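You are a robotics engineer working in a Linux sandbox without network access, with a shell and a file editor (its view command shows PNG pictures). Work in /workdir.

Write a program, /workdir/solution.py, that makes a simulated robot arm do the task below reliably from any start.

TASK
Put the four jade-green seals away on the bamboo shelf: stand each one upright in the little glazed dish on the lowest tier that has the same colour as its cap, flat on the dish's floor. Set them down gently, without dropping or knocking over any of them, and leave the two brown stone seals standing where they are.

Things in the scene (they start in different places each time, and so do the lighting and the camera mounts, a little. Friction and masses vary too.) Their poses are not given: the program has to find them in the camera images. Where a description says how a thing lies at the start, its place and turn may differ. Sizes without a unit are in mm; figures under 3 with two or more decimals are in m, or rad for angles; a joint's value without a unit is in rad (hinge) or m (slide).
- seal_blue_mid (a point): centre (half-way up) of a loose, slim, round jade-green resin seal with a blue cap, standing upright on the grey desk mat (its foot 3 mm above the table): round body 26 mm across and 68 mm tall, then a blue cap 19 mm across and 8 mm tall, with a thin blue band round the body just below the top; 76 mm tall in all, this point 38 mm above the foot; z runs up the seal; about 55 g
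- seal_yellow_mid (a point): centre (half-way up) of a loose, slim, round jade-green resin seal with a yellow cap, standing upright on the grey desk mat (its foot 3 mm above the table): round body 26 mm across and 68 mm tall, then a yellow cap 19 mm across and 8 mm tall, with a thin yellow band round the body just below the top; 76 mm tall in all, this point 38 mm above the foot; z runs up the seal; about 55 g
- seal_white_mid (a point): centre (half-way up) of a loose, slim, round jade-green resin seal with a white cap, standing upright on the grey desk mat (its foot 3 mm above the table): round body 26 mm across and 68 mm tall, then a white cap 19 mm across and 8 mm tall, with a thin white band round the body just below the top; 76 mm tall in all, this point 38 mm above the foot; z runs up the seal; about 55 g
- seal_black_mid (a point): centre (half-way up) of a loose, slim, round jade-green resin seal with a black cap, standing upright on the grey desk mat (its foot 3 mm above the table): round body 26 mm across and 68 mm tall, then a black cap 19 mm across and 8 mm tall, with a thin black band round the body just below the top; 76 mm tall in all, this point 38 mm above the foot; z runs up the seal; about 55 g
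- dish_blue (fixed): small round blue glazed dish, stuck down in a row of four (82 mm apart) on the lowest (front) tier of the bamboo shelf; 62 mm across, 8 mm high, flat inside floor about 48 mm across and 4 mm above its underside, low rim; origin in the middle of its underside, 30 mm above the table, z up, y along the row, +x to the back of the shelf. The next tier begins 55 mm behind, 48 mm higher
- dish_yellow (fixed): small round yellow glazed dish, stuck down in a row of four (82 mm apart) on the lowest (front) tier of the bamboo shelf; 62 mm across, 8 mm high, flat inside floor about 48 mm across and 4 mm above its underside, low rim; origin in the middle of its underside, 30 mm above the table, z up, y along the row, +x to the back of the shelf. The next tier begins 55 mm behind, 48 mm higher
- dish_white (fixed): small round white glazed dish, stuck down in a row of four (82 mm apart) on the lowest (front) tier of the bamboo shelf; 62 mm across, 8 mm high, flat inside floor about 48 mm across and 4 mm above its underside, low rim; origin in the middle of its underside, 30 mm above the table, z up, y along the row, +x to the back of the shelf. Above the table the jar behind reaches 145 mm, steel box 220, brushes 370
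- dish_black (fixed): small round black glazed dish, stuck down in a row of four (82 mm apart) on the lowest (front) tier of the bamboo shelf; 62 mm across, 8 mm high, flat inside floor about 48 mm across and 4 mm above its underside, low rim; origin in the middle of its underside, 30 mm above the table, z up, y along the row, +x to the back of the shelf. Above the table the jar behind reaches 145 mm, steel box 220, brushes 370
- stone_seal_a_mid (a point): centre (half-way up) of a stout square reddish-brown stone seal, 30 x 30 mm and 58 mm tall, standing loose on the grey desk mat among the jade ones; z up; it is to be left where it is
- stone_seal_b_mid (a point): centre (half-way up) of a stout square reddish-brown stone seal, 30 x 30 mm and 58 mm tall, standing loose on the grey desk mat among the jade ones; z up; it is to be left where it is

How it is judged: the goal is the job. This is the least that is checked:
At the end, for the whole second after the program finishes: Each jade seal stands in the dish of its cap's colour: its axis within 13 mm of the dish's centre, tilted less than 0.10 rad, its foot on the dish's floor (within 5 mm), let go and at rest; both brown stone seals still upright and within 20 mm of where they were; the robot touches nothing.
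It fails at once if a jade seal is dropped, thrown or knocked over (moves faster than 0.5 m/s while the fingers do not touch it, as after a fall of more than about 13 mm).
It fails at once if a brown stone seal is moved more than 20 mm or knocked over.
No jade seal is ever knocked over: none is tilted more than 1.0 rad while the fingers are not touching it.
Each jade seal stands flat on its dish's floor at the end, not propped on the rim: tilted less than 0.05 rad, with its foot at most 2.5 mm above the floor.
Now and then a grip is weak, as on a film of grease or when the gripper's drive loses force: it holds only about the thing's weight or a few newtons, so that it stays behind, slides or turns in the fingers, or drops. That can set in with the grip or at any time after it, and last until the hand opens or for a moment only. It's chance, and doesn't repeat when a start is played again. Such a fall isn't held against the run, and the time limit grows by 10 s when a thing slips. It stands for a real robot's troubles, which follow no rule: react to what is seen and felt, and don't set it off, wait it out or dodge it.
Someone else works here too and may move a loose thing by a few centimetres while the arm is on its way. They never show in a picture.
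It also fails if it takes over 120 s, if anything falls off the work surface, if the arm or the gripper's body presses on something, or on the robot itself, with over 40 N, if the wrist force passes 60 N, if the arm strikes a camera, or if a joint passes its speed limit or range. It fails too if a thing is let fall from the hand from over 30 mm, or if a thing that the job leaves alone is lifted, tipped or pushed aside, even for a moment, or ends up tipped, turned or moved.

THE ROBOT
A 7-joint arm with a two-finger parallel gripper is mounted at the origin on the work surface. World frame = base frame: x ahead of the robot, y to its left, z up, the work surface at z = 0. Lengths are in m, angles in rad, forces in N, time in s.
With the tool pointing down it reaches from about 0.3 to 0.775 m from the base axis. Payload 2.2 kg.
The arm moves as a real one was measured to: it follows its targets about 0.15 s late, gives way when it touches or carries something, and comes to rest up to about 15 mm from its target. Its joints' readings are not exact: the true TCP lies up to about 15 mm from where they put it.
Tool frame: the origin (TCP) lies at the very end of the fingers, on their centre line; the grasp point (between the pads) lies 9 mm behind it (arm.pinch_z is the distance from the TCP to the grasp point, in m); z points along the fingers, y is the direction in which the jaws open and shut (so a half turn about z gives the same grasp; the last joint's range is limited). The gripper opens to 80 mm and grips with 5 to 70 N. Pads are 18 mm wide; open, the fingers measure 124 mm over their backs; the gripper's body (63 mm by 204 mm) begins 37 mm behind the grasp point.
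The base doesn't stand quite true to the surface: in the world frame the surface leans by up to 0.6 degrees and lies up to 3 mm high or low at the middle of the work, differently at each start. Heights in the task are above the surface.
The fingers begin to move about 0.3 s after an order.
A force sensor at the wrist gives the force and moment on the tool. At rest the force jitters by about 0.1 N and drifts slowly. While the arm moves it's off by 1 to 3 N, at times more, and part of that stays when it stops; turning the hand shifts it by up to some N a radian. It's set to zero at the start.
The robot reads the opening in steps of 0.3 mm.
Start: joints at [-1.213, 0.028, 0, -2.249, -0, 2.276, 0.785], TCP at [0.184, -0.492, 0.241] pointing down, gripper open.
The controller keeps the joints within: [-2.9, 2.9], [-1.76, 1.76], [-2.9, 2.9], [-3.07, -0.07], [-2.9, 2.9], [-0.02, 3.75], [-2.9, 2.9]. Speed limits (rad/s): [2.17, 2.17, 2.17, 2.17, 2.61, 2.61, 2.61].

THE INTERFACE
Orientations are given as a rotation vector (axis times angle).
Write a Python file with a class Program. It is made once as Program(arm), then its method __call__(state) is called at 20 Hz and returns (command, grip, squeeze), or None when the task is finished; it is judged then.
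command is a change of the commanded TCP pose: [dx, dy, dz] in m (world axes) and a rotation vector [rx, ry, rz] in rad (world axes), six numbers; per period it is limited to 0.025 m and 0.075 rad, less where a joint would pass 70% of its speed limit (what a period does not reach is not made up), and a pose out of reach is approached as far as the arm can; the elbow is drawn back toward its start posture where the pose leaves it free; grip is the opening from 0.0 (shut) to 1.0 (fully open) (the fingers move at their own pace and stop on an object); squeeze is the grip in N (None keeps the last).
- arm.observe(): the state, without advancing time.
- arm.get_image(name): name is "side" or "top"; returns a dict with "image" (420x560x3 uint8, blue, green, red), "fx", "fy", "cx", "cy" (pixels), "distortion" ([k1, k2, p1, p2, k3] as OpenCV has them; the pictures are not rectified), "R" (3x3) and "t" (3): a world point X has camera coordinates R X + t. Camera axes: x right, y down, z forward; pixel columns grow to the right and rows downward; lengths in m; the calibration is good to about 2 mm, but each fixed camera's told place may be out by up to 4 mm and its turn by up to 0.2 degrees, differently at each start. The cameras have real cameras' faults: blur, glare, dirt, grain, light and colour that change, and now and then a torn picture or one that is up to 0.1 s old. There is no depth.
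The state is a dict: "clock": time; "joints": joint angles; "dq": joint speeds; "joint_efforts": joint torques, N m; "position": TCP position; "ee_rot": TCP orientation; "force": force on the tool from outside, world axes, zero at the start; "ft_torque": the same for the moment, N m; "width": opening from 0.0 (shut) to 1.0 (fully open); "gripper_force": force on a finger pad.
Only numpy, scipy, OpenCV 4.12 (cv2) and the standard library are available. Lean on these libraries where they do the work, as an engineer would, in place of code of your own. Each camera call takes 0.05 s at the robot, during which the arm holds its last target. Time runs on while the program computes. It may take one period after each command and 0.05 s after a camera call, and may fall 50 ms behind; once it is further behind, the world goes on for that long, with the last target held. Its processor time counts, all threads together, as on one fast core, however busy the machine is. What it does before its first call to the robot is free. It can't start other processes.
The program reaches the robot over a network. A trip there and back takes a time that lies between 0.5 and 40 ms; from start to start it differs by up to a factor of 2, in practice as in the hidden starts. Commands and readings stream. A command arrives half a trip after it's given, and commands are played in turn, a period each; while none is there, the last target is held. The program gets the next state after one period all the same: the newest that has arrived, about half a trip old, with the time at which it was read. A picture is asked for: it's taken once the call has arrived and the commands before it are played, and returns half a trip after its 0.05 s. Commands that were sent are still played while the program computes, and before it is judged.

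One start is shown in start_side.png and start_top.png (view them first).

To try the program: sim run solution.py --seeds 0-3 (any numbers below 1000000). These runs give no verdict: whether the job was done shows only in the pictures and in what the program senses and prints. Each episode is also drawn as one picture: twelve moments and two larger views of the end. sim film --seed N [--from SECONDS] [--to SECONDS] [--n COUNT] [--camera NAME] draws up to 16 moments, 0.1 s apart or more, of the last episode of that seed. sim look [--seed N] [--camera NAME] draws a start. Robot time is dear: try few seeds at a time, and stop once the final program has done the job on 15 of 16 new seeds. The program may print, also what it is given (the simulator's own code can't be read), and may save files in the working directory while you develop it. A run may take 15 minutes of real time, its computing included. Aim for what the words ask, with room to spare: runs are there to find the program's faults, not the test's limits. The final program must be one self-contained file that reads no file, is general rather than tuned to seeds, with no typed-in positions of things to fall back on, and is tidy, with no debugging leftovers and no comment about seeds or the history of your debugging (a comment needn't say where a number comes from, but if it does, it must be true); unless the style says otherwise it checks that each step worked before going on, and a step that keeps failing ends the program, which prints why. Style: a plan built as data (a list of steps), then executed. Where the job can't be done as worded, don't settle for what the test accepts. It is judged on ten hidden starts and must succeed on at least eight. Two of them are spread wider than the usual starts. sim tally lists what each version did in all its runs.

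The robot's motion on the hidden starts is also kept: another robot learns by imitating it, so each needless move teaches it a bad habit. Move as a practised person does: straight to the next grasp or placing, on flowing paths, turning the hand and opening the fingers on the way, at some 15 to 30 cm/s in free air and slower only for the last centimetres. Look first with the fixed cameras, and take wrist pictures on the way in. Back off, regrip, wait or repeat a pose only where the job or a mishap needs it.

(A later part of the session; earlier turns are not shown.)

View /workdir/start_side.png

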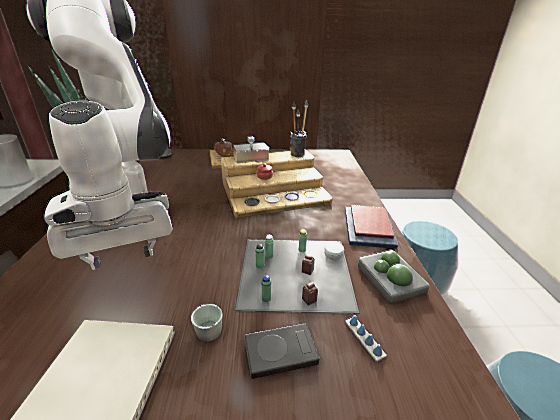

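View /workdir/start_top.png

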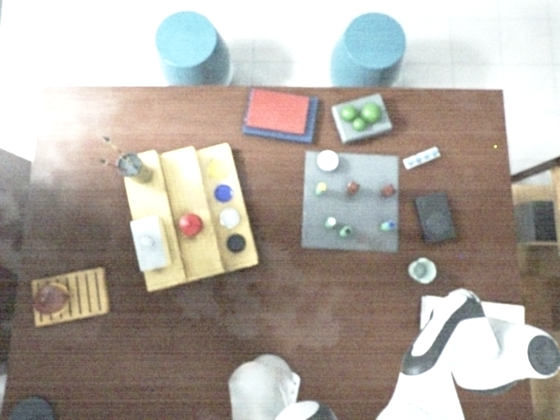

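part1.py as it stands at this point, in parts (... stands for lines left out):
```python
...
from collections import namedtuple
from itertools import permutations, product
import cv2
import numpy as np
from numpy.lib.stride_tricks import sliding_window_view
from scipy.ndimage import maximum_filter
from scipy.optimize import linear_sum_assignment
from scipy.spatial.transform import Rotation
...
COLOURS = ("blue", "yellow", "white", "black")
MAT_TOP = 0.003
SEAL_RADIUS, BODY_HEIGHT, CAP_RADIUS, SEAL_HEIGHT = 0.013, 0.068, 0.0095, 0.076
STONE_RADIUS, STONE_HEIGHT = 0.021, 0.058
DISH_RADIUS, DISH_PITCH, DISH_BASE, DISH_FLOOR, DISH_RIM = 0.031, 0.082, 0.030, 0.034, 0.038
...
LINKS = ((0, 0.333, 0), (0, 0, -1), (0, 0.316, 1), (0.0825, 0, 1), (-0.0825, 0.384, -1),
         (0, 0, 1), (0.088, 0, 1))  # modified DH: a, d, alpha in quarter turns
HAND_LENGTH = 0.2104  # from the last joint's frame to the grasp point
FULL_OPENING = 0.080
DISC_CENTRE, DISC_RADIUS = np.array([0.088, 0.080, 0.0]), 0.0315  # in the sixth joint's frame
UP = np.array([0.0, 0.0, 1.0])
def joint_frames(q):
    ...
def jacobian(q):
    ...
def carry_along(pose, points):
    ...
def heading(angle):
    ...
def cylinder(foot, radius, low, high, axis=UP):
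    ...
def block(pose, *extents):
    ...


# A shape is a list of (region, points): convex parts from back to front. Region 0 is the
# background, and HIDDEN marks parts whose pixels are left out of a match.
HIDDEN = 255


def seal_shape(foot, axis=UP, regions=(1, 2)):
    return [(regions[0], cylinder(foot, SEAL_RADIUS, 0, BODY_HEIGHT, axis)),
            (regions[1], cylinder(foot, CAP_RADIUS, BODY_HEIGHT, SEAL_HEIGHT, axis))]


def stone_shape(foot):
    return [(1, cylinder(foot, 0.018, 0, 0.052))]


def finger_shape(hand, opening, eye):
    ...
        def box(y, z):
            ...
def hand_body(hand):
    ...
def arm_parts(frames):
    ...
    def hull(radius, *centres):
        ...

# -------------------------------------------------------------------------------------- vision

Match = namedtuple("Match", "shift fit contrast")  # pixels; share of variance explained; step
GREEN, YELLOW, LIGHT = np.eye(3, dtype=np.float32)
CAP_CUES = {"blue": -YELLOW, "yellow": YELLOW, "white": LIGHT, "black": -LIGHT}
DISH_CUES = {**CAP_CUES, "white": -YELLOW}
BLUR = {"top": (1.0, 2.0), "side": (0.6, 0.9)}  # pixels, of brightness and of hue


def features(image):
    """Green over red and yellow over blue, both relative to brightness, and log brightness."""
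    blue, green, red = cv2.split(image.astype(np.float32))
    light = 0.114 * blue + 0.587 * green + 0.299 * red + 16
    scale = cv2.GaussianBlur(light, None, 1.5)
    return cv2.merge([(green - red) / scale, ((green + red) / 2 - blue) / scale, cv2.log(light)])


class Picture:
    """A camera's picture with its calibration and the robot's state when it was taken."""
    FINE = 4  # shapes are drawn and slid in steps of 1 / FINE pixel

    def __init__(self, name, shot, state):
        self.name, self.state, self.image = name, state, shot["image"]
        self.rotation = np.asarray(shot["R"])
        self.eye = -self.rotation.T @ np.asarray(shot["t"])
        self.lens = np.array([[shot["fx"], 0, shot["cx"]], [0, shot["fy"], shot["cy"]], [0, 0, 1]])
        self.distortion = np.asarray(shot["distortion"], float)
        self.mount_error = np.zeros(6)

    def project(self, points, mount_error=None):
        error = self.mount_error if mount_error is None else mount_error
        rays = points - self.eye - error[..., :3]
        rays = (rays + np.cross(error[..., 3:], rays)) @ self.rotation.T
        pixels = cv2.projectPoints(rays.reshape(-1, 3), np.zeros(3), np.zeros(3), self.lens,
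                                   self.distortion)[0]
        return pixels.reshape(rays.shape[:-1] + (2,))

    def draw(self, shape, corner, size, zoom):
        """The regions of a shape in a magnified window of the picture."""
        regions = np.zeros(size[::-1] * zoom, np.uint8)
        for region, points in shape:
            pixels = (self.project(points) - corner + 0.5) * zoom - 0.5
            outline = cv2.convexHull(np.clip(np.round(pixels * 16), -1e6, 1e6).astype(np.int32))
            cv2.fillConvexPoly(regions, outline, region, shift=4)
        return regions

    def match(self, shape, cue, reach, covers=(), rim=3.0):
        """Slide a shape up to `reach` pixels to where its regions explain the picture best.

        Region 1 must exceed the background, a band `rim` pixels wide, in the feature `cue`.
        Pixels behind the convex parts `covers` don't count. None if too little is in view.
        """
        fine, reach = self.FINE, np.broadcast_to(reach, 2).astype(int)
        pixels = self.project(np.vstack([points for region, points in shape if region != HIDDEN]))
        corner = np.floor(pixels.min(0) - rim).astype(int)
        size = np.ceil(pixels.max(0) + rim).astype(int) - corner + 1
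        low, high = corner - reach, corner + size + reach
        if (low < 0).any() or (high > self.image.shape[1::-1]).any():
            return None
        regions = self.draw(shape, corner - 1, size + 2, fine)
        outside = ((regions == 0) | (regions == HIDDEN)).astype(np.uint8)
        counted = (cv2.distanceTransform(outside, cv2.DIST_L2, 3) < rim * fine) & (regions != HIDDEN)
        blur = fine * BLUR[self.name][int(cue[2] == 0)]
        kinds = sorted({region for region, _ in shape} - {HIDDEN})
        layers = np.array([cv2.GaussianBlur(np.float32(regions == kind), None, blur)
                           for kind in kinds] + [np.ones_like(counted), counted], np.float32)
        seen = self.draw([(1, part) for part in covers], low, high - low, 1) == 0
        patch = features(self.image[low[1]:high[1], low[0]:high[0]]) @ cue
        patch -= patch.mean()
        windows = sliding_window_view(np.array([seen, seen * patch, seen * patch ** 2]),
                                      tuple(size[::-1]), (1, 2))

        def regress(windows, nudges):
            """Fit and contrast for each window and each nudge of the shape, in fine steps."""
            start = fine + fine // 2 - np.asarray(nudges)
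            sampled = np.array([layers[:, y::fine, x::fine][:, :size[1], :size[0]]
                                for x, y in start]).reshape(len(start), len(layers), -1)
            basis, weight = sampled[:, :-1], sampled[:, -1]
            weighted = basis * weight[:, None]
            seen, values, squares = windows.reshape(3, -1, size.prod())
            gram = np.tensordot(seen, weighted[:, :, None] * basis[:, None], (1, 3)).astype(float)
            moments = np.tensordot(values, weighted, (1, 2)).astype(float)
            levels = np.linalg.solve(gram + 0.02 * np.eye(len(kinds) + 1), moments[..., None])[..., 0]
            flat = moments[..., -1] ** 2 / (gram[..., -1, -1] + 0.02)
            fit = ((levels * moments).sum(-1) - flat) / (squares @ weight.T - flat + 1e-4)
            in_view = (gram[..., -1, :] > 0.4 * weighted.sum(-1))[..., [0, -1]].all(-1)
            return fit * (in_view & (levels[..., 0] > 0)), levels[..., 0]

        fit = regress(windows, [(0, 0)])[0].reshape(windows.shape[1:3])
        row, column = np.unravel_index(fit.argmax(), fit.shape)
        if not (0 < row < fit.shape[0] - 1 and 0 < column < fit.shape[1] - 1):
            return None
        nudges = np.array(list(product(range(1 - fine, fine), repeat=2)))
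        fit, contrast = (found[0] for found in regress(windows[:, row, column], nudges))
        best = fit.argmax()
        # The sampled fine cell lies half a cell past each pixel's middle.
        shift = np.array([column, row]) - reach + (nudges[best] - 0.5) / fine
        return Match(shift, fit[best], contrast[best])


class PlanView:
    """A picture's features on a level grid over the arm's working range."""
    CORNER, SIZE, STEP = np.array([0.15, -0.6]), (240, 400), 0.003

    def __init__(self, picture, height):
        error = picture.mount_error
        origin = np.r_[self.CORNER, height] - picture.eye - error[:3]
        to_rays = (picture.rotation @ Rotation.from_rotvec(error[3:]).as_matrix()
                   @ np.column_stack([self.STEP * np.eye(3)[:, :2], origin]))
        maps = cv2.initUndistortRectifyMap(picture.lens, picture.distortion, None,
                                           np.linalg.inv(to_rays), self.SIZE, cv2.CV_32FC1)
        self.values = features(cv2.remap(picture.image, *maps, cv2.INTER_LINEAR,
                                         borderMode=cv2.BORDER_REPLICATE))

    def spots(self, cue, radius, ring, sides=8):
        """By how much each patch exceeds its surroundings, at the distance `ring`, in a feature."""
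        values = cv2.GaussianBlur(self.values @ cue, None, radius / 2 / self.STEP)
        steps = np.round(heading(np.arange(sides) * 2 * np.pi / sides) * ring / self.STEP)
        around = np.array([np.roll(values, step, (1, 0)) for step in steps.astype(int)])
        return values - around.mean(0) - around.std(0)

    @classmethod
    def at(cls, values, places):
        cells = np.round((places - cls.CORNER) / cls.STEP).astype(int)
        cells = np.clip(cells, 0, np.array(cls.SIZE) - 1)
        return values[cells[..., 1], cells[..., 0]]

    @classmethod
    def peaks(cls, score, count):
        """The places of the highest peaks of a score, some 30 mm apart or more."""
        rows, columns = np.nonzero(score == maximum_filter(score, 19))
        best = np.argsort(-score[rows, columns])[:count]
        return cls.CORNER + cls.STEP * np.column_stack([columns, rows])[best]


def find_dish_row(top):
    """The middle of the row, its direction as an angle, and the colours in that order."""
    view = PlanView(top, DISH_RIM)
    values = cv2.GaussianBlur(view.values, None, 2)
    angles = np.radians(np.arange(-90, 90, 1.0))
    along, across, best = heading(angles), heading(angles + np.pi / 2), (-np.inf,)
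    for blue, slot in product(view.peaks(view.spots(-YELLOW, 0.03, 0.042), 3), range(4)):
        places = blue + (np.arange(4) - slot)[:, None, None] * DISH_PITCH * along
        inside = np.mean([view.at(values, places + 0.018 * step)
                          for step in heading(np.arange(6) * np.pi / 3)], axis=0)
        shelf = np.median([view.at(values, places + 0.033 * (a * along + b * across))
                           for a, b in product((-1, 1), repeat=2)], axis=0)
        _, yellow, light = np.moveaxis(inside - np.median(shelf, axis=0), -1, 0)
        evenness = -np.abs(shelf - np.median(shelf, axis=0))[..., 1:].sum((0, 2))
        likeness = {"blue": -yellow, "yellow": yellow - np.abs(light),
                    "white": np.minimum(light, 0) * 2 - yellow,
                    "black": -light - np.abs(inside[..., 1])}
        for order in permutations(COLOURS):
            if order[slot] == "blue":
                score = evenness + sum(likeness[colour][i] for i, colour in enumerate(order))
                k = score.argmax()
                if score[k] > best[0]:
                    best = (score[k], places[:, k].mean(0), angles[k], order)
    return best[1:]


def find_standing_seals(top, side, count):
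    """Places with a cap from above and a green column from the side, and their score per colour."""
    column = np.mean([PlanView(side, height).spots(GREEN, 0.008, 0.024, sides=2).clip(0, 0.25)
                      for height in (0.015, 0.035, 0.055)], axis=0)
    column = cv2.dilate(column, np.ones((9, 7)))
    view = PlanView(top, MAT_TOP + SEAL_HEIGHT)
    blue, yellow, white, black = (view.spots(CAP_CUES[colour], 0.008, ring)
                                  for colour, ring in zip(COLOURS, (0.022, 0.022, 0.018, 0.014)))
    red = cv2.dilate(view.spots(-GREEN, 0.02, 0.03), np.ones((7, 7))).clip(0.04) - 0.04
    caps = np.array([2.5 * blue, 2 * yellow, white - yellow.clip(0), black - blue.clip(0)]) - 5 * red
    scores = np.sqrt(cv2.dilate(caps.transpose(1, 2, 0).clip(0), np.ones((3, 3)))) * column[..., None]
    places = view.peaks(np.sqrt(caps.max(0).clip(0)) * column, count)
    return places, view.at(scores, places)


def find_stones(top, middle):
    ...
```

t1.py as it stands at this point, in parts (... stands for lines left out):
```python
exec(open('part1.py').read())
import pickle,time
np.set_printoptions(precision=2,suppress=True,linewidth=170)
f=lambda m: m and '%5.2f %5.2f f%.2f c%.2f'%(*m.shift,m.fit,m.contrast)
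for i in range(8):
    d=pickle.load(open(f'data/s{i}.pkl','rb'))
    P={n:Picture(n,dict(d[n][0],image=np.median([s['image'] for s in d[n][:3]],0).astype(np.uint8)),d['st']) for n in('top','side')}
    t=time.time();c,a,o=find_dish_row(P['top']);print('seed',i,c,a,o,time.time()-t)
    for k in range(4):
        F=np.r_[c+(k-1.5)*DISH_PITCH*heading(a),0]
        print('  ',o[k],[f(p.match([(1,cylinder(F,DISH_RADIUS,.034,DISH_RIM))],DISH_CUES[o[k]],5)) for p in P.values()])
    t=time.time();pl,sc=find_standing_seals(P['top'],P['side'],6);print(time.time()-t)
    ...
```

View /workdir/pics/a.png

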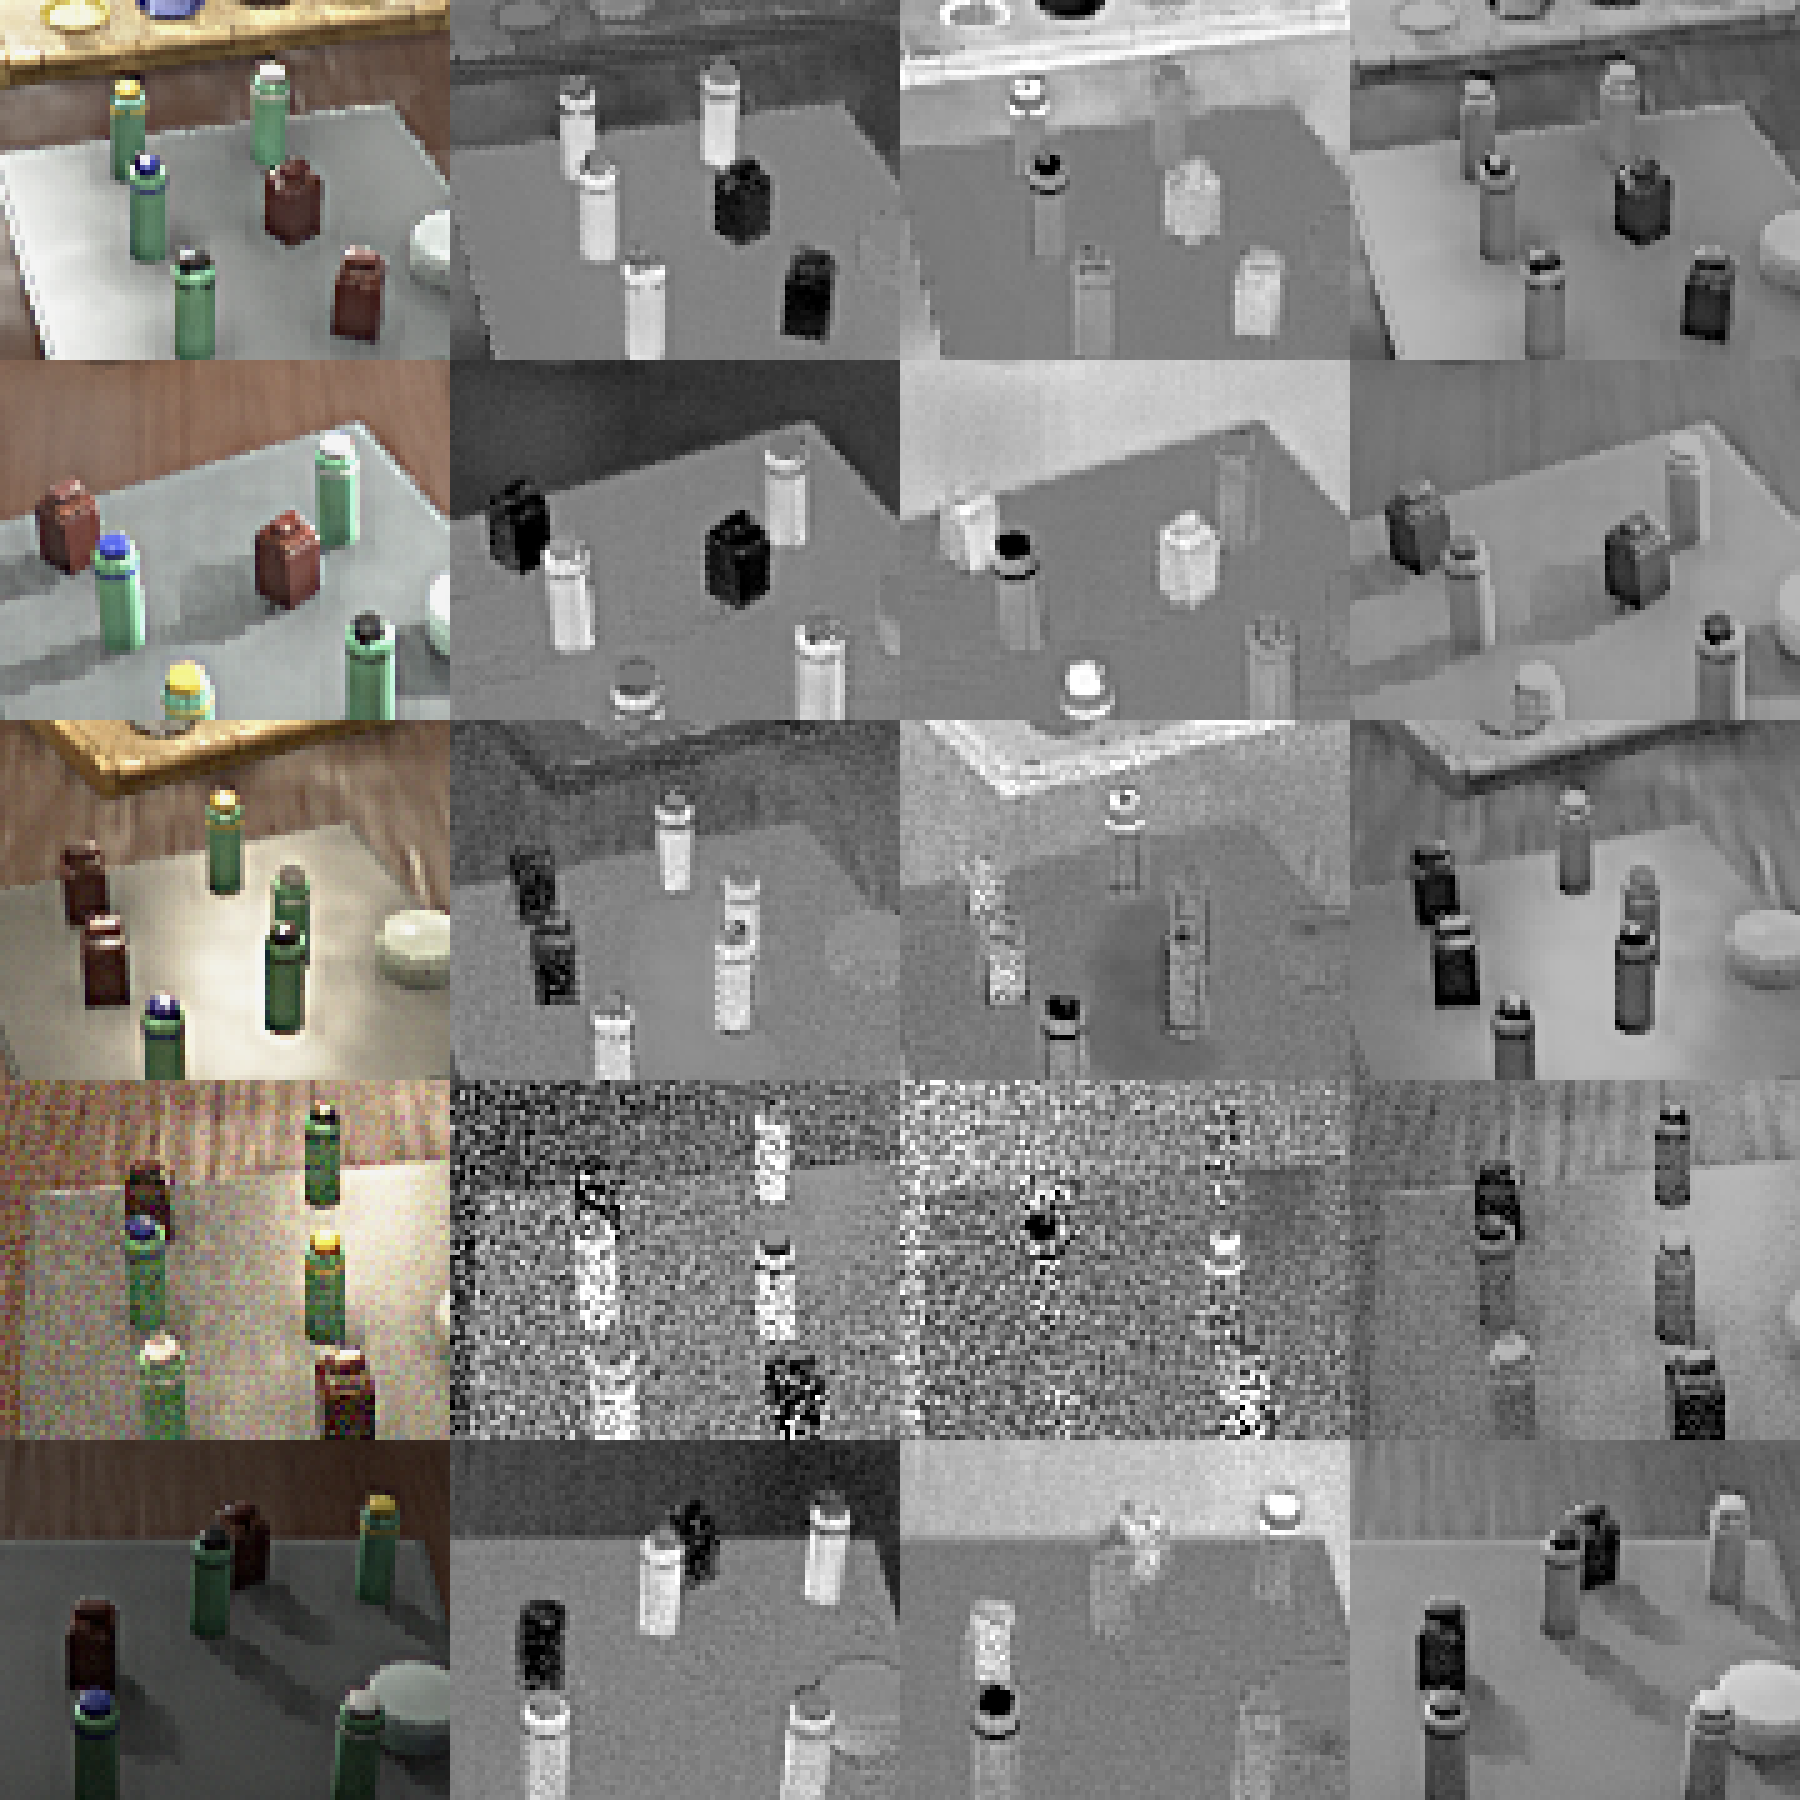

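```bash
cd /workdir; python3 - <<'E'
s=open('part1.py').read()
s=s.replace('''def seal_shape(foot, axis=UP, regions=(1, 2)):
    return [(regions[0], cylinder(foot, SEAL_RADIUS, 0, BODY_HEIGHT, axis)),
            (regions[1], cylinder(foot, CAP_RADIUS, BODY_HEIGHT, SEAL_HEIGHT, axis))]
''','''def seal_shape(foot, axis=UP):
    """Green body, coloured band, green shoulder and cap."""
    return [(region, cylinder(foot, radius, low, high, axis)) for region, radius, low, high in (
        (1, SEAL_RADIUS, 0, 0.058), (2, SEAL_RADIUS, 0.058, 0.062),
        (1, SEAL_RADIUS, 0.062, BODY_HEIGHT), (3, CAP_RADIUS, BODY_HEIGHT, SEAL_HEIGHT))]


def cap_shape(foot, with_body):
    cap = [(1, cylinder(foot, CAP_RADIUS, BODY_HEIGHT + 0.004, SEAL_HEIGHT))]
    return [(2, cylinder(foot, SEAL_RADIUS, 0, BODY_HEIGHT))] + cap if with_body else cap
''')
s=s.replace('''        blur = fine * BLUR[self.name][int(cue[2] == 0)]
''','''        blur = fine * np.hypot(BLUR[self.name][int(cue[2] == 0)], SMOOTHING)
''')
s=s.replace('''BLUR = {"top": (1.0, 2.0), "side": (0.6, 0.9)}  # pixels, of brightness and of hue
''','''BLUR = {"top": (0.9, 2.0), "side": (0.4, 0.4)}  # the cameras' own, in pixels: brightness, hue
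SMOOTHING = 0.7  # pixels, against grain
''')
s=s.replace('''        layers = np.array([cv2.GaussianBlur(np.float32(regions == kind), None, blur)
                           for kind in kinds] + [np.ones_like(counted), counted], np.float32)
''','''        ramp = np.indices(regions.shape)[0] / len(regions) - 0.5  # the background may vary
        layers = np.array([cv2.GaussianBlur(np.float32(regions == kind), None, blur)
                           for kind in kinds] + [ramp, np.ones_like(ramp), counted], np.float32)
''')
s=s.replace("0.02 * np.eye(len(kinds) + 1)","0.02 * np.eye(len(basis[0]))")
s=s.replace('''        patch -= patch.mean()
''','''        patch = cv2.GaussianBlur(patch - patch.mean(), None, SMOOTHING)
''')
s=s.replace('''            flat = moments[..., -1] ** 2 / (gram[..., -1, -1] + 0.02)
''','''            flat = (moments[..., -2:] * np.linalg.solve(
                gram[..., -2:, -2:] + 0.02 * np.eye(2), moments[..., -2:, None])[..., 0]).sum(-1)
''')
i=s.index('def find_standing_seals')
s=s[:i]+'''def find_stones(top):
    """The places of the two stone seals: the reddest small patches on a neutral ground."""
    view = PlanView(top, 0.7 * STONE_HEIGHT)
    bamboo = cv2.blur(view.values @ YELLOW, (31, 31))
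    return view.peaks(view.spots(-GREEN, 0.015, 0.032) - 0.3 * bamboo.clip(0), 2)


def find_mat(top, stones):
    """A plan-view mask, with a border, of the ground that has the hue of that round the stones."""
    view = PlanView(top, MAT_TOP)
    hues = cv2.GaussianBlur(view.values[..., :2], None, 1.5)
    ring = (stones[:, None] + 0.04 * heading(np.arange(24) * np.pi / 12)).reshape(-1, 2)
    alike = np.linalg.norm(hues - np.median(view.at(hues, ring), axis=0), axis=-1) < 0.06
    alike = cv2.morphologyEx(alike.astype(np.uint8), cv2.MORPH_OPEN, np.ones((7, 7)))
    patches = cv2.connectedComponents(alike)[1]
    chosen = np.bincount(view.at(patches, ring), minlength=2)[1:].argmax() + 1
    outline = cv2.convexHull(cv2.findNonZero(np.uint8(patches == chosen)))
    return cv2.dilate(cv2.fillConvexPoly(np.zeros_like(alike), outline, 1), np.ones((13, 13)))


def find_standing_seals(top, side, region, count):
    """Places in a region with a cap seen from above and a green column seen from the side."""
    column = np.mean([PlanView(side, height).spots(GREEN, 0.008, 0.024, sides=2).clip(0, 0.25)
                      for height in (0.015, 0.035, 0.055)], axis=0)
    column = cv2.dilate(column, np.ones((9, 7)))
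    view = PlanView(top, MAT_TOP + SEAL_HEIGHT)
    caps = np.max([gain * view.spots(CAP_CUES[colour], 0.008, ring) for colour, gain, ring in (
        ("blue", 2.5, 0.022), ("yellow", 2, 0.022), ("white", 1, 0.018), ("black", 2, 0.012))], 0)
    stone = cv2.dilate(view.spots(-GREEN, 0.02, 0.03), np.ones((7, 7))) > 0.08
    return view.peaks(np.sqrt(caps.clip(0)) * column * region * ~stone, count)


def cap_likeness(picture, foot):
    """How much the cap of the seal standing at `foot` looks like each of COLOURS."""
    pixel = picture.project(foot + (SEAL_HEIGHT - 0.002) * UP)
    patch = features(cv2.getRectSubPix(picture.image, (15, 15), tuple(pixel)))
    _, yellow, light = np.median(patch[6:9, 6:9], axis=(0, 1)) - np.median(patch, axis=(0, 1))
    light = np.clip(light, -0.4, 0.4)
    return np.array([-yellow - 0.15, yellow - 0.15, 0.5 * light, -0.5 * light])
'''
open('part1.py','w').write(s)
E
cat > t1.py <<'E'
exec(open('part1.py').read())
import pickle,time
np.set_printoptions(precision=2,suppress=True,linewidth=170)
f=lambda m: m and '%5.2f %5.2f f%.2f c%.2f'%(*m.shift,m.fit,m.contrast)
for i in range(8):
    d=pickle.load(open(f'data/s{i}.pkl','rb'))
    P={n:Picture(n,dict(d[n][0],image=np.median([s['image'] for s in d[n][:3]],0).astype(np.uint8)),d['st']) for n in('top','side')}
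    st=find_stones(P['top']);mat=find_mat(P['top'],st);print('seed',i,st.ravel(),mat.sum()**.5*3)
    pl=find_standing_seals(P['top'],P['side'],mat,5)
    for xy in pl:
        F=np.r_[xy,.003];l=cap_likeness(P['top'],F);c=COLOURS[l.argmax()]
        print('  seal',xy*1e3,l,c,f(P['top'].match(cap_shape(F,True),CAP_CUES[c],3)),'|',f(P['top'].match(cap_shape(F,False),CAP_CUES[c],3,rim=2)),'|',f(P['side'].match(seal_shape(F),GREEN,6)))
E
OMP_NUM_THREADS=1 python3 t1.py
```

```text
seed 0 [ 0.61 -0.19  0.58 -0.09] 344.1249772974929
  seal [ 477. -108.] [ 0.14 -0.44 -0.08  0.08] blue  0.38  0.12 f0.99 c0.46 |  0.62 -0.12 f0.98 c0.47 | -1.12  0.38 f0.68 c0.25
  seal [ 504. -219.] [-0.16 -0.14 -0.18  0.18] black  0.12 -0.38 f0.50 c0.18 | -0.38  0.12 f0.75 c0.38 | -1.38 -0.62 f0.88 c0.26
  seal [570.   9.] [-0.17 -0.13  0.2  -0.2 ] white  0.12 -0.12 f0.98 c0.54 |  0.12 -0.12 f0.98 c0.47 | -1.38 -0.38 f0.87 c0.40
  seal [465. -12.] [-0.32  0.02  0.16 -0.16] white  0.12  0.12 f0.97 c0.36 |  0.12 -0.12 f0.96 c0.30 | -1.38 -5.12 f0.65 c0.28
  seal [ 732. -111.] [ 0.   -0.3   0.07 -0.07] white None |  2.12 -2.12 f0.70 c0.25 |  4.12  1.12 f0.26 c0.19
seed 1 [ 0.49 -0.21  0.36 -0.16] 347.0288172472136
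  seal [ 390. -243.] [ 0.15 -0.45 -0.11  0.11] blue  0.38  0.38 f0.99 c0.51 |  0.38  0.38 f0.98 c0.52 |  1.62  2.62 f0.65 c0.30
  seal [ 528. -156.] [-0.23 -0.07  0.2  -0.2 ] white  0.12 -0.12 f0.80 c0.66 | -0.12  0.88 f0.92 c0.49 |  1.38  2.62 f0.69 c0.28
  seal [ 429. -354.] [-0.37  0.07  0.2  -0.2 ] white  0.62 -1.38 f0.83 c0.73 | -0.12 -1.88 f0.84 c0.50 |  1.88  3.62 f0.90 c0.26
  seal [ 525. -327.] [-0.14 -0.16 -0.13  0.13] black None | -0.12 -0.12 f0.47 c0.37 |  3.38  2.12 f0.87 c0.24
  seal [ 342. -420.] [-0.14 -0.16  0.2  -0.2 ] white None |  0.12  1.38 f0.43 c0.44 | None
seed 2 [ 0.44  0.35  0.58 -0.12] 45.59605246071199
  seal [681. 594.] [-0.18 -0.12  0.2  -0.2 ] white None |  0.38  0.38 f0.39 c0.38 | None
  seal [762. 597.] [-0.15 -0.15 -0.03  0.03] black -0.88 -1.88 f0.16 c0.05 | -0.62  0.12 f0.66 c0.07 | -0.88 -3.12 f0.46 c0.04
  seal [765. 597.] [-0.15 -0.15 -0.03  0.03] black None | -1.12  0.62 f0.65 c0.08 | -1.62 -3.12 f0.46 c0.04
  seal [768. 597.] [-0.15 -0.15 -0.02  0.02] black -2.12 -2.38 f0.16 c0.00 | -0.88  1.62 f0.67 c0.08 | -2.12 -3.12 f0.47 c0.04
  seal [771. 597.] [-0.15 -0.15 -0.01  0.01] black -2.38 -1.12 f0.17 c0.01 | None | -2.62 -3.12 f0.46 c0.04
Traceback (most recent call last):
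  File "/workdir/t1.py", line 8, in <module>
    st=find_stones(P['top']);mat=find_mat(P['top'],st);print('seed',i,st.ravel(),mat.sum()**.5*3)
                                 ~~~~~~~~^^^^^^^^^^^^^
  File "<string>", line 315, in find_mat
cv2.error: OpenCV(4.12.0) /io/opencv/modules/imgproc/src/convhull.cpp:143: error: (-215:Assertion failed) total >= 0 && (depth == CV_32F || depth == CV_32S) in function 'convexHull'
```

```bash
cd /workdir; python3 - <<'E'
s=open('part1.py').read()
s=s.replace('''        ramp = np.indices(regions.shape)[0] / len(regions) - 0.5  # the background may vary
''','''        ground = [*(np.indices(regions.shape) / len(regions) - 0.5), np.ones(regions.shape)]
''').replace("[ramp, np.ones_like(ramp), counted]","ground + [counted]")
s=s.replace('''            flat = (moments[..., -2:] * np.linalg.solve(
                gram[..., -2:, -2:] + 0.02 * np.eye(2), moments[..., -2:, None])[..., 0]).sum(-1)
''','''            flat = (moments[..., -3:] * np.linalg.solve(
                gram[..., -3:, -3:] + 0.02 * np.eye(3), moments[..., -3:, None])[..., 0]).sum(-1)
''')
s=s.replace('''def find_stones(top):
    """The places of the two stone seals: the reddest small patches on a neutral ground."""
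    view = PlanView(top, 0.7 * STONE_HEIGHT)
    bamboo = cv2.blur(view.values @ YELLOW, (31, 31))
    return view.peaks(view.spots(-GREEN, 0.015, 0.032) - 0.3 * bamboo.clip(0), 2)
''','''def find_stones(top, row, backward):
    """The places of the two stone seals: the reddest small patches in front of the shelf."""
    view = PlanView(top, 0.7 * STONE_HEIGHT)
    in_front = (view.places() - row) @ backward < -0.06
    return view.peaks(view.spots(-GREEN, 0.015, 0.032) * in_front, 2)
''')
s=s.replace('''    @classmethod
    def at(''','''    @classmethod
    def places(cls):
        return cls.CORNER + cls.STEP * np.indices(cls.SIZE).T

    @classmethod
    def at(''')
s=s.replace('''    """The middle of the row, its direction as an angle, and the colours in that order."""
''','''    """The row's middle, its direction as an angle (the shelf rises to the left), its colours."""
''').replace('''    return best[1:]
''','''    _, middle, angle, order = best
    behind = np.outer(np.linspace(0.07, 0.2, 9), heading(angle + np.pi / 2))
    if np.median(view.at(values, middle + behind) - view.at(values, middle - behind), 0)[1:].sum() < 0:
        return middle, angle + np.pi, order[::-1]
    return middle, angle, order
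''')
open('part1.py','w').write(s)
E
cat > part2.py <<'E'


# ---------------------------------------------------------------------------------- estimation

class Mishap(Exception):
    """A step did not work."""


class Scene:
    """An extended Kalman filter over the robot's errors and the places of the things.

    The geometric methods take a state vector, or a stack of them for numeric derivatives.
    """
    JOINTS, TABLE, ROW, SLIDE = slice(0, 7), slice(7, 10), slice(10, 13), slice(13, 16)
    MOUNTS = {"top": slice(16, 22), "side": slice(22, 28)}
    SEALS = {colour: slice(28 + 2 * i, 30 + 2 * i) for i, colour in enumerate(COLOURS)}
    WORK_MIDDLE = np.array([0.5, 0.0])
    DELTA = 1e-5

    def __init__(self):
        mount = [0.0025] * 3 + [0.002] * 3
        spread = [0.007] * 7 + [0.002, 0.005, 0.005] + [0.01, 0.01, 0.04] + [0] * 3 + 2 * mount
        self.x = np.zeros(36)
        self.covariance = np.diag(np.square(spread + [0] * 8))
        self.order = ()  # the dishes' colours along the row
        self.stones = np.empty((0, 2))
        self.support = {}  # the height on which each seal that isn't held stands
        self.held = None  # the held seal's colour
        self.grasp_joints = None

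    # Geometry

    def raised(self, x, place, height):
        lean = ((place - self.WORK_MIDDLE) * x[..., self.TABLE][..., 1:]).sum(-1)
        z = height + x[..., self.TABLE][..., 0] + lean
        return np.concatenate([np.broadcast_to(place, z.shape + (2,)), z[..., None]], axis=-1)

    def dish(self, x, colour, height=DISH_FLOOR):
        row = x[..., self.ROW]
        offset = (self.order.index(colour) - 1.5) * DISH_PITCH
        return self.raised(x, row[..., :2] + offset * heading(row[..., 2]), height)

    def foot(self, x, colour):
        return self.raised(x, x[..., self.SEALS[colour]], self.support[colour])

    def frames(self, x, joints):
        return joint_frames(joints + x[..., self.JOINTS])

    def in_hand(self, x):
        """The held seal's foot in the hand's frame; the jaws have centred it."""
        hand = self.frames(x, self.grasp_joints)[-1]
        foot = carry_along(np.linalg.inv(hand), self.foot(x, self.held))
        return foot * (1, 0, 1) + x[..., self.SLIDE]

    def held_foot(self, x, joints):
        return carry_along(self.frames(x, joints)[-1], self.in_hand(x))

    def off_centre(self, colour):
        return np.linalg.norm((self.foot(self.x, colour) - self.dish(self.x, colour))[:2])

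    def loose(self, but=None):
        return [colour for colour in self.support if colour not in (but, self.held)]

    def obstacles(self, but=None):
        """Upright cylinders round the loose things: rows of x, y, top and radius."""
        return np.array(
            [[*self.foot(self.x, c) + SEAL_HEIGHT * UP, SEAL_RADIUS] for c in self.loose(but)]
            + [[*self.raised(self.x, s, MAT_TOP + STONE_HEIGHT), STONE_RADIUS] for s in self.stones])

    # Filtering

    def linearise(self, function):
        values = function(self.x + self.DELTA * np.eye(len(self.x) + 1, len(self.x), -1))
        return values[0], (values[1:] - values[0]).T / self.DELTA

    def reset(self, part, value, spread):
        self.x[part] = value
        self.covariance[part] = self.covariance[:, part] = 0
        self.covariance[part, part] = np.diag(np.square(np.broadcast_to(spread, len(self.x[part]))))

    def stand(self, colour, place, support, spread=0.006):
        self.support[colour] = support
        self.reset(self.SEALS[colour], place, spread)

    def take(self, colour, joints):
        self.held, self.grasp_joints = colour, joints
        self.reset(self.SLIDE, 0, (0.001, 0.0007, 0.001))

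    def leave(self, joints, support):
        """The held seal now stands where the hand has it."""
        part = self.SEALS[self.held]
        self.x[part], slope = self.linearise(lambda x: self.held_foot(x, joints)[..., :2])
        change = np.eye(len(self.x))
        change[part] = slope
        self.covariance = change @ self.covariance @ change.T
        self.covariance[part, part] += 0.0015 ** 2 * np.eye(2)
        self.support[self.held], self.held = support, None

    def sight(self, picture, anchor, shape, cue, least, noise, drift=(0, 0), **options):
        """Look for a shape where the filter expects it, and learn from where it is found.

        `anchor` gives the shape's place for a state, `least` the fit and contrast that count as
        seeing it, `noise` the error of a perfect fit in pixels, and `drift` how far the shape may
        have moved in the picture through the doubt about its time.
        """
        mount = self.MOUNTS[picture.name]
        picture.mount_error = self.x[mount]
        _, slope = self.linearise(lambda x: picture.project(anchor(x), x[..., mount]))
        doubt = slope @ self.covariance @ slope.T + np.outer(drift, drift)
        reach = np.minimum(3 * np.sqrt(np.diag(doubt)) + 3, 16)
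        found = picture.match(shape, cue, reach, **options)
        if found is None or found.fit < least[0] or found.contrast < least[1]:
            return False
        doubt += (noise / found.fit) ** 2 * np.eye(2)
        if found.shift @ np.linalg.solve(doubt, found.shift) > 16:
            return False
        gain = self.covariance @ slope.T @ np.linalg.inv(doubt)
        self.x += gain @ found.shift
        self.covariance -= gain @ doubt @ gain.T
        picture.mount_error = self.x[mount]
        return True

    # Sightings

    def covers(self, picture, but=None):
        """What may hide or be mistaken for a seal: the robot and the other loose things."""
        frames = self.frames(self.x, picture.state["joints"])
        if picture.name == "top":
            return arm_parts(frames)
        fingers = finger_shape(frames[-1], picture.state["width"] * FULL_OPENING, picture.eye)
        return [points for _, points in fingers] + [
            cylinder(np.array([x, y, top]), radius + 0.004, -SEAL_HEIGHT, 0.003)
            if radius == SEAL_RADIUS else cylinder(np.array([x, y, top]), radius, -STONE_HEIGHT, 0)
            for x, y, top, radius in self.obstacles(but)]

    def drift(self, picture):
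        """The hand's travel in the picture within the doubt about the picture's time."""
        joints, speeds = picture.state["joints"], picture.state["dq"]
        hands = joint_frames(np.array([joints, joints + 0.04 * speeds]))[-1]
        return np.diff(picture.project(hands[:, :3, 3]), axis=0)[0]

    def see_dish(self, picture, colour):
        shape = [(1, cylinder(self.dish(self.x, colour, 0), DISH_RADIUS, DISH_FLOOR, DISH_RIM))]
        return self.sight(picture, lambda x: self.dish(x, colour, DISH_RIM), shape,
                          DISH_CUES[colour], (0.7, 0.1), 0.35 if picture.name == "top" else 0.5)

    def see_seal(self, picture, colour):
        foot, covers = self.foot(self.x, colour), self.covers(picture, colour)
        if picture.name == "side":
            return self.sight(picture, lambda x: self.foot(x, colour) + 0.03 * UP, seal_shape(foot),
                              GREEN, (0.35, 0.12), 0.3, covers=covers)
        return self.sight(picture, lambda x: self.foot(x, colour) + SEAL_HEIGHT * UP,
                          cap_shape(foot, colour != "black"), CAP_CUES[colour], (0.4, 0.15), 0.4,
                          covers=covers, rim=2.0 if colour == "black" else 3.0)

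    def see_held(self, side):
        joints = side.state["joints"]
        shape = seal_shape(self.held_foot(self.x, joints))
        return self.sight(side, lambda x: self.held_foot(x, joints), shape, GREEN, (0.35, 0.12), 0.3,
                          self.drift(side), covers=self.covers(side))

    def see_pads(self, side):
        joints = side.state["joints"]
        hand = self.frames(self.x, joints)[-1]
        shape = finger_shape(hand, side.state["width"] * FULL_OPENING, side.eye)
        return self.sight(side, lambda x: self.frames(x, joints)[-1][..., :3, 3], shape, -LIGHT,
                          (0.3, 0.2), 0.3, self.drift(side), rim=2.0)

    def see_wrist(self, top):
        joints = top.state["joints"]

        def centre(x):
            return carry_along(self.frames(x, joints)[5], DISC_CENTRE)
        axis = self.frames(self.x, joints)[5][:3, 1]
        shape = [(1, cylinder(centre(self.x), DISC_RADIUS, 0, 0, axis))]
        return self.sight(top, centre, shape, -LIGHT, (0.6, 0.3), 0.35, self.drift(top), rim=2.0)

    def survey(self, top, side):
        """Find the dishes, the stone seals and the jade seals."""
        middle, angle, self.order = find_dish_row(top)
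        self.x[self.ROW] = [*middle, angle]
        if sum(self.see_dish(top, colour) for colour in ("blue", "white", "black", "yellow")) < 2:
            raise Mishap("the row of dishes was not found")
        self.stones = find_stones(top, middle, heading(angle + np.pi / 2))
        places = find_standing_seals(top, side, find_mat(top, self.stones), len(COLOURS))
        likeness = [cap_likeness(top, self.raised(self.x, place, MAT_TOP)) for place in places]
        for i, k in zip(*linear_sum_assignment(likeness, maximize=True)):
            self.stand(COLOURS[k], places[i], MAT_TOP)
        from_top = [self.see_seal(top, colour) for colour in COLOURS]
        from_side = {colour: self.see_seal(side, colour)
                     for colour in sorted(COLOURS, key=lambda c: self.foot(self.x, c)[1])}
        for colour in COLOURS:
            self.see_dish(side, colour)
E
cat > t3.py <<'E'
exec(open('part1.py').read()+open('part2.py').read())
import pickle,time,sys
np.set_printoptions(precision=2,suppress=True,linewidth=170)
om=Picture.match
def m(self,*a,**k):
    r=om(self,*a,**k); fr=sys._getframe(2); m.last='%s %s %s '%(self.name,fr.f_code.co_name,fr.f_locals.get('colour',''))+(('%5.2f %5.2f f%.2f c%.2f'%(*r.shift,r.fit,r.contrast)) if r else 'None'); return r
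Picture.match=m
os_=Scene.sight
def sg(self,*a,**k):
    t=time.time();r=os_(self,*a,**k);print('   ',m.last,'' if r else 'REJ','%.0fms'%((time.time()-t)*1e3));return r
Scene.sight=sg
if __name__=='__main__':
  for i in range(8):
    d=pickle.load(open(f'data/s{i}.pkl','rb'))
    P={n:Picture(n,dict(d[n][0],image=np.median([s['image'] for s in d[n][:3]],0).astype(np.uint8)),d['st']) for n in('top','side')}
    print('seed',i);S=Scene();S.survey(P['top'],P['side']);S.see_pads(P['side']);S.see_wrist(P['top'])
    print(S.order,S.x[S.ROW],S.stones.ravel(),S.x[28:])
    Scene.sight=os_
    for p in P.values():
        x=S.x.copy();C=S.covariance.copy();r=[]
        for c in COLOURS:
            S.see_seal(p,c);r.append(m.last[14:]);S.x=x.copy();S.covariance=C.copy()
        print('  res',p.name,r)
    Scene.sight=sg
E
OMP_NUM_THREADS=1 python3 t3.py
```

```text
seed 0
    top sg  -0.38  0.88 f0.91 c0.67  46ms
    top sg   0.88 -0.38 f1.00 c0.26  8ms
    top sg   0.12  0.12 f0.96 c0.73  6ms
    top sg  -0.12  0.38 f0.97 c0.17  7ms
    top sg  -0.62 -0.12 f0.99 c0.46  9ms
    top sg  -0.12 -0.12 f0.99 c0.29  6ms
    top sg   0.38  0.12 f0.98 c0.54  7ms
    top sg  -0.12  0.38 f0.76 c0.38  7ms
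    side sg  -1.38 -0.88 f0.91 c0.26  14ms
    side sg  -0.38  0.38 f0.93 c0.27  10ms
    side sg   0.12 -0.12 f0.85 c0.37  10ms
    side sg  -0.12  0.12 f0.93 c0.35  10ms
    side sg  -0.38 -0.62 f0.94 c0.64  4ms
    side sg  -0.38  0.62 f0.01 c0.01 REJ 3ms
    side sg  -0.12 -0.38 f0.96 c0.32  3ms
    side sg   0.12  0.62 f0.81 c0.85  3ms
    side sg   5.62  2.88 f0.67 c0.29  142ms
    top sg  None REJ 1ms
('yellow', 'blue', 'black', 'white') [0.54 0.22 0.24] [ 0.61 -0.19  0.58 -0.09] [ 0.47 -0.11  0.46 -0.01  0.57  0.01  0.5  -0.22]
  res top ['lue -0.12  0.12 f0.99 c0.46', 'ellow  0.12  0.12 f0.99 c0.29', 'hite -0.12 -0.12 f0.98 c0.54', 'lack  0.12 -0.38 f0.74 c0.37']
  res side ['blue -0.12  0.12 f0.93 c0.27', 'yellow  0.12 -0.12 f0.86 c0.38', 'white -0.12  0.12 f0.93 c0.35', 'black  0.12 -0.12 f0.90 c0.25']
seed 1
    top sg  -0.62  1.12 f0.92 c1.14  8ms
    top sg  -0.88  0.62 f0.98 c0.22  6ms
    top sg   0.12  0.12 f0.92 c0.78  6ms
    top sg   0.38 -0.62 f0.96 c0.20  7ms
    top sg   0.38  0.12 f0.99 c0.50  7ms
    top sg   1.12 -0.38 f0.94 c0.44  9ms
    top sg   0.12  1.12 f0.80 c0.66  10ms
    top sg  -4.88  6.12 f0.68 c0.23  8ms
    side sg   0.38  2.12 f0.90 c0.26  14ms
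    side sg  None REJ 8ms
    side sg   0.12 -0.38 f0.91 c0.26  14ms
    side sg  -0.12  0.88 f0.78 c0.26  13ms
    side sg   0.38 -0.12 f0.82 c0.91  5ms
    side sg   0.88  1.12 f0.70 c0.21  5ms
    side sg  -0.12 -0.88 f0.95 c0.31  5ms
    side sg   0.62  0.62 f0.83 c0.81  5ms
    side sg   4.62  0.12 f0.75 c0.86  175ms
    top sg  None REJ 1ms
('white', 'yellow', 'blue', 'black') [0.53 0.23 0.61] [ 0.49 -0.21  0.36 -0.16] [ 0.39 -0.25  0.43 -0.36  0.53 -0.16  0.51 -0.32]
  res top ['lue  0.12 -0.12 f0.99 c0.50', 'ellow -0.38 -0.12 f0.94 c0.44', 'hite -0.38 -0.12 f0.80 c0.66', 'lack -0.88  0.62 f0.68 c0.24']
  res side ['blue -0.12 -0.12 f0.91 c0.26', 'yellow  0.12  0.12 f0.89 c0.26', 'white -0.12  0.38 f0.77 c0.26', 'black None']
seed 2
    top sg  -0.88  0.38 f0.93 c1.12  8ms
    top sg  -0.88  0.38 f0.99 c0.29  6ms
    top sg   0.12 -0.12 f0.95 c0.87  6ms
    top sg   0.12 -0.12 f0.98 c0.19  7ms
    top sg  -0.38  0.12 f0.97 c0.48  7ms
    top sg   0.12 -0.88 f0.97 c0.41  8ms
    top sg   0.12 -0.88 f0.94 c0.77  12ms
    top sg  -0.38  0.62 f0.77 c0.40  7ms
    side sg  -1.12 -0.12 f0.91 c0.26  12ms
    side sg   0.88 -0.62 f0.89 c0.25  9ms
    side sg  -0.12  0.38 f0.93 c0.33  10ms
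    side sg  -0.38  0.12 f0.89 c0.31  10ms
    side sg  -0.38 -0.62 f0.90 c0.46  4ms
    side sg  -0.12  0.38 f0.65 c0.12 REJ 4ms
    side sg  -0.38 -0.12 f0.93 c0.28  4ms
    side sg  -0.12  0.62 f0.78 c0.53  3ms
    side sg   6.88  2.12 f0.73 c0.51  31ms
    top sg  None REJ 1ms
('white', 'yellow', 'blue', 'black') [0.51 0.23 0.26] [ 0.58 -0.12  0.46 -0.19] [ 0.62 -0.22  0.49  0.    0.6  -0.01  0.47 -0.08]
  res top ['lue -0.12 -0.12 f0.97 c0.48', 'ellow -0.12 -0.12 f0.97 c0.40', 'hite -0.12 -0.12 f0.94 c0.76', 'lack  0.38  0.38 f0.77 c0.40']
  res side ['blue -0.12  0.12 f0.91 c0.26', 'yellow -0.12  0.12 f0.89 c0.31', 'white  0.12  0.12 f0.93 c0.33', 'black  0.38 -0.38 f0.89 c0.25']
seed 3
    top sg  -0.12 -0.62 f0.92 c1.16  10ms
    top sg   0.38  0.38 f0.99 c0.26  7ms
    top sg  -0.38  0.38 f0.95 c0.88  6ms
    top sg   0.12  0.12 f0.98 c0.20  5ms
    top sg   0.62 -0.38 f0.97 c0.52  8ms
    top sg   0.12 -0.38 f0.99 c0.47  9ms
    top sg  -0.12 -0.38 f0.97 c0.67  8ms
    top sg  -0.38  0.12 f0.63 c0.34  5ms
    side sg   0.62  0.62 f0.79 c0.24  12ms
    side sg  -0.62 -0.62 f0.88 c0.23  15ms
    side sg  None REJ 8ms
    side sg  -0.12  0.38 f0.82 c0.29  13ms
    side sg   0.38  0.62 f0.91 c0.56  4ms
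    side sg   0.12  1.12 f0.51 c0.10 REJ 4ms
    side sg   0.12  0.62 f0.92 c0.23  5ms
    side sg   0.62  1.38 f0.29 c0.29 REJ 5ms
    side sg   5.12  1.12 f0.73 c0.63  28ms
    top sg  None REJ 1ms
('black', 'yellow', 'white', 'blue') [0.53 0.26 0.47] [ 0.37 -0.03  0.38 -0.13] [ 0.42 -0.24  0.47 -0.    0.51 -0.1   0.5  -0.16]
  res top ['lue -0.12  0.12 f0.97 c0.52', 'ellow  0.12 -0.12 f0.99 c0.47', 'hite  0.12  0.12 f0.97 c0.67', 'lack  0.62 -0.12 f0.64 c0.34']
  res side ['blue  0.12  0.12 f0.79 c0.24', 'yellow -0.12  0.12 f0.82 c0.29', 'white None', 'black -0.12 -0.38 f0.88 c0.23']
seed 4
    top sg  -0.12  0.62 f0.93 c1.11  12ms
    top sg   0.12 -0.38 f0.99 c0.29  8ms
    top sg  -0.12  0.38 f0.95 c0.87  8ms
    top sg   0.12  0.12 f0.98 c0.20  7ms
    top sg  -0.12 -0.12 f0.99 c0.40  13ms
    top sg   0.12  0.12 f0.96 c0.48  11ms
    top sg   0.88  0.62 f0.95 c0.71  11ms
    top sg  -0.38 -0.62 f0.67 c0.37  8ms
    side sg   0.62 -1.12 f0.77 c0.30  18ms
    side sg   0.38  0.62 f0.76 c0.32  17ms
    side sg  -0.12  0.62 f0.73 c0.32  17ms
    side sg  -0.88 -1.62 f0.75 c0.29  14ms
    side sg  -0.88  0.12 f0.92 c0.42  6ms
    side sg  -0.88  0.88 f0.34 c0.11 REJ 5ms
    side sg  -1.88 -0.88 f0.58 c0.15 REJ 5ms
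    side sg  -0.38  1.38 f0.64 c0.56 REJ 6ms
    side sg   2.62  3.12 f0.79 c0.78  34ms
    top sg  None REJ 2ms
('blue', 'white', 'yellow', 'black') [0.53 0.22 0.26] [ 0.36 -0.15  0.49 -0.34] [ 0.37 -0.24  0.48 -0.25  0.39 -0.35  0.48 -0.11]
  res top ['lue -0.12  0.12 f0.99 c0.40', 'ellow -0.38  0.38 f0.96 c0.48', 'hite  0.12 -0.12 f0.95 c0.71', 'lack  0.88 -0.38 f0.67 c0.37']
  res side ['blue -0.12 -0.12 f0.74 c0.32', 'yellow  0.12  0.38 f0.76 c0.32', 'white  0.12 -0.12 f0.77 c0.30', 'black -0.12 -0.88 f0.74 c0.28']
seed 5
    top sg  -0.62 -0.38 f0.93 c1.14  12ms
    top sg   0.62  1.38 f0.70 c0.05 REJ 9ms
    top sg   0.12  0.38 f0.89 c0.52  8ms
    top sg  -0.88 -1.12 f0.70 c0.13  7ms
    top sg  -0.12  0.38 f0.91 c0.50  13ms
    top sg   0.62 -0.38 f0.97 c0.46  12ms
    top sg   0.38  0.38 f0.87 c0.50  12ms
    top sg   0.12  0.12 f0.81 c0.40  8ms
    side sg   0.88  0.62 f0.90 c0.26  16ms
    side sg   0.12  0.38 f0.89 c0.26  16ms
    side sg  -1.62 -0.88 f0.86 c0.36  18ms
    side sg   0.38 -1.12 f0.87 c0.36  15ms
    side sg  -0.38 -0.12 f0.85 c1.03  6ms
    side sg   0.12  1.38 f0.31 c0.15 REJ 6ms
    side sg  -1.12 -1.12 f0.57 c0.19 REJ 6ms
    side sg   0.62  1.12 f0.51 c0.39 REJ 6ms
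    side sg   3.62  1.62 f0.61 c0.66  41ms
    top sg  None REJ 2ms
('blue', 'yellow', 'black', 'white') [0.56 0.19 0.33] [ 0.54 -0.16  0.43 -0.17] [ 0.44 -0.28  0.54 -0.27  0.42 -0.05  0.53 -0.05]
  res top ['lue  0.12  0.38 f0.92 c0.50', 'ellow -0.38  0.38 f0.97 c0.46', 'hite  0.12 -0.62 f0.87 c0.51', 'lack  0.38  0.38 f0.82 c0.41']
  res side ['blue  0.12  0.12 f0.90 c0.26', 'yellow  0.12  0.38 f0.88 c0.26', 'white -0.38 -0.12 f0.86 c0.36', 'black  0.12 -0.62 f0.87 c0.36']
seed 6
    top sg  -0.62 -0.38 f0.94 c1.26  9ms
    top sg  -1.38  1.12 f0.98 c0.26  6ms
    top sg   0.62 -0.38 f0.89 c0.85  6ms
    top sg   0.38  0.88 f0.89 c0.18  5ms
    top sg  -0.38  0.12 f0.97 c0.55  13ms
    top sg   0.62 -0.12 f0.96 c0.47  16ms
    top sg   1.38 -0.88 f0.94 c0.78  11ms
    top sg  -1.12  0.88 f0.87 c0.49  8ms
    side sg   0.62 -1.38 f0.80 c0.23  18ms
    side sg  -0.12  0.38 f0.85 c0.22  17ms
    side sg  -0.38 -1.88 f0.89 c0.30  15ms
    side sg  -0.12 -0.38 f0.85 c0.37  16ms
    side sg   0.88  0.88 f0.94 c1.03  7ms
    side sg   0.62  0.88 f0.78 c0.20  6ms
    side sg   0.62  0.12 f0.96 c0.34  6ms
    side sg   0.12  0.88 f0.74 c0.72  6ms
    side sg   3.88  3.38 f0.67 c1.17  36ms
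    top sg  None REJ 2ms
('white', 'blue', 'black', 'yellow') [0.49 0.3  0.39] [ 0.46 -0.22  0.55 -0.11] [ 0.46 -0.33  0.64 -0.13  0.6  -0.33  0.53 -0.17]
  res top ['lue -0.12 -0.12 f0.98 c0.56', 'ellow  0.38 -0.12 f0.96 c0.47', 'hite -0.38 -0.38 f0.93 c0.77', 'lack  0.88 -0.38 f0.87 c0.49']
  res side ['blue -0.12 -0.12 f0.79 c0.23', 'yellow -0.12 -0.38 f0.85 c0.37', 'white -0.12  0.38 f0.85 c0.22', 'black -0.12 -0.88 f0.88 c0.30']
seed 7
    top sg  -0.38 -0.12 f0.92 c1.15  13ms
    top sg   0.12  0.12 f1.00 c0.29  10ms
    top sg   0.62  0.12 f0.95 c0.91  9ms
    top sg   0.12  0.12 f0.99 c0.19  8ms
    top sg  -0.38  0.12 f0.99 c0.43  13ms
    top sg  -1.12 -0.62 f0.97 c0.42  13ms
    top sg   0.12 -0.12 f0.95 c0.76  14ms
    top sg  -0.12  0.12 f0.76 c0.36  8ms
    side sg  -0.12 -0.12 f0.82 c0.23  18ms
    side sg  -0.62 -0.88 f0.88 c0.23  19ms
    side sg   0.12 -0.88 f0.86 c0.26  17ms
    side sg  -0.38  0.12 f0.87 c0.36  16ms
    side sg  -0.12 -0.62 f0.88 c0.75  7ms
    side sg  -0.38  0.38 f0.68 c0.19 REJ 6ms
    side sg   0.12 -0.38 f0.91 c0.27  6ms
    side sg   0.12  0.88 f0.37 c0.36 REJ 6ms
    side sg   3.38  2.62 f0.66 c0.67  36ms
    top sg  None REJ 2ms
('black', 'white', 'yellow', 'blue') [0.52 0.18 0.32] [ 0.5  -0.17  0.42 -0.07] [ 0.48 -0.27  0.38 -0.27  0.52 -0.07  0.41 -0.21]
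  res top ['lue  0.12 -0.12 f0.99 c0.43', 'ellow -0.12  0.12 f0.97 c0.42', 'hite -0.12 -0.12 f0.95 c0.76', 'lack  0.38  0.12 f0.76 c0.36']
  res side ['blue -0.12 -0.38 f0.88 c0.22', 'yellow  0.12  0.38 f0.82 c0.23', 'white -0.12 -0.12 f0.87 c0.35', 'black  0.12 -0.38 f0.86 c0.26']
```

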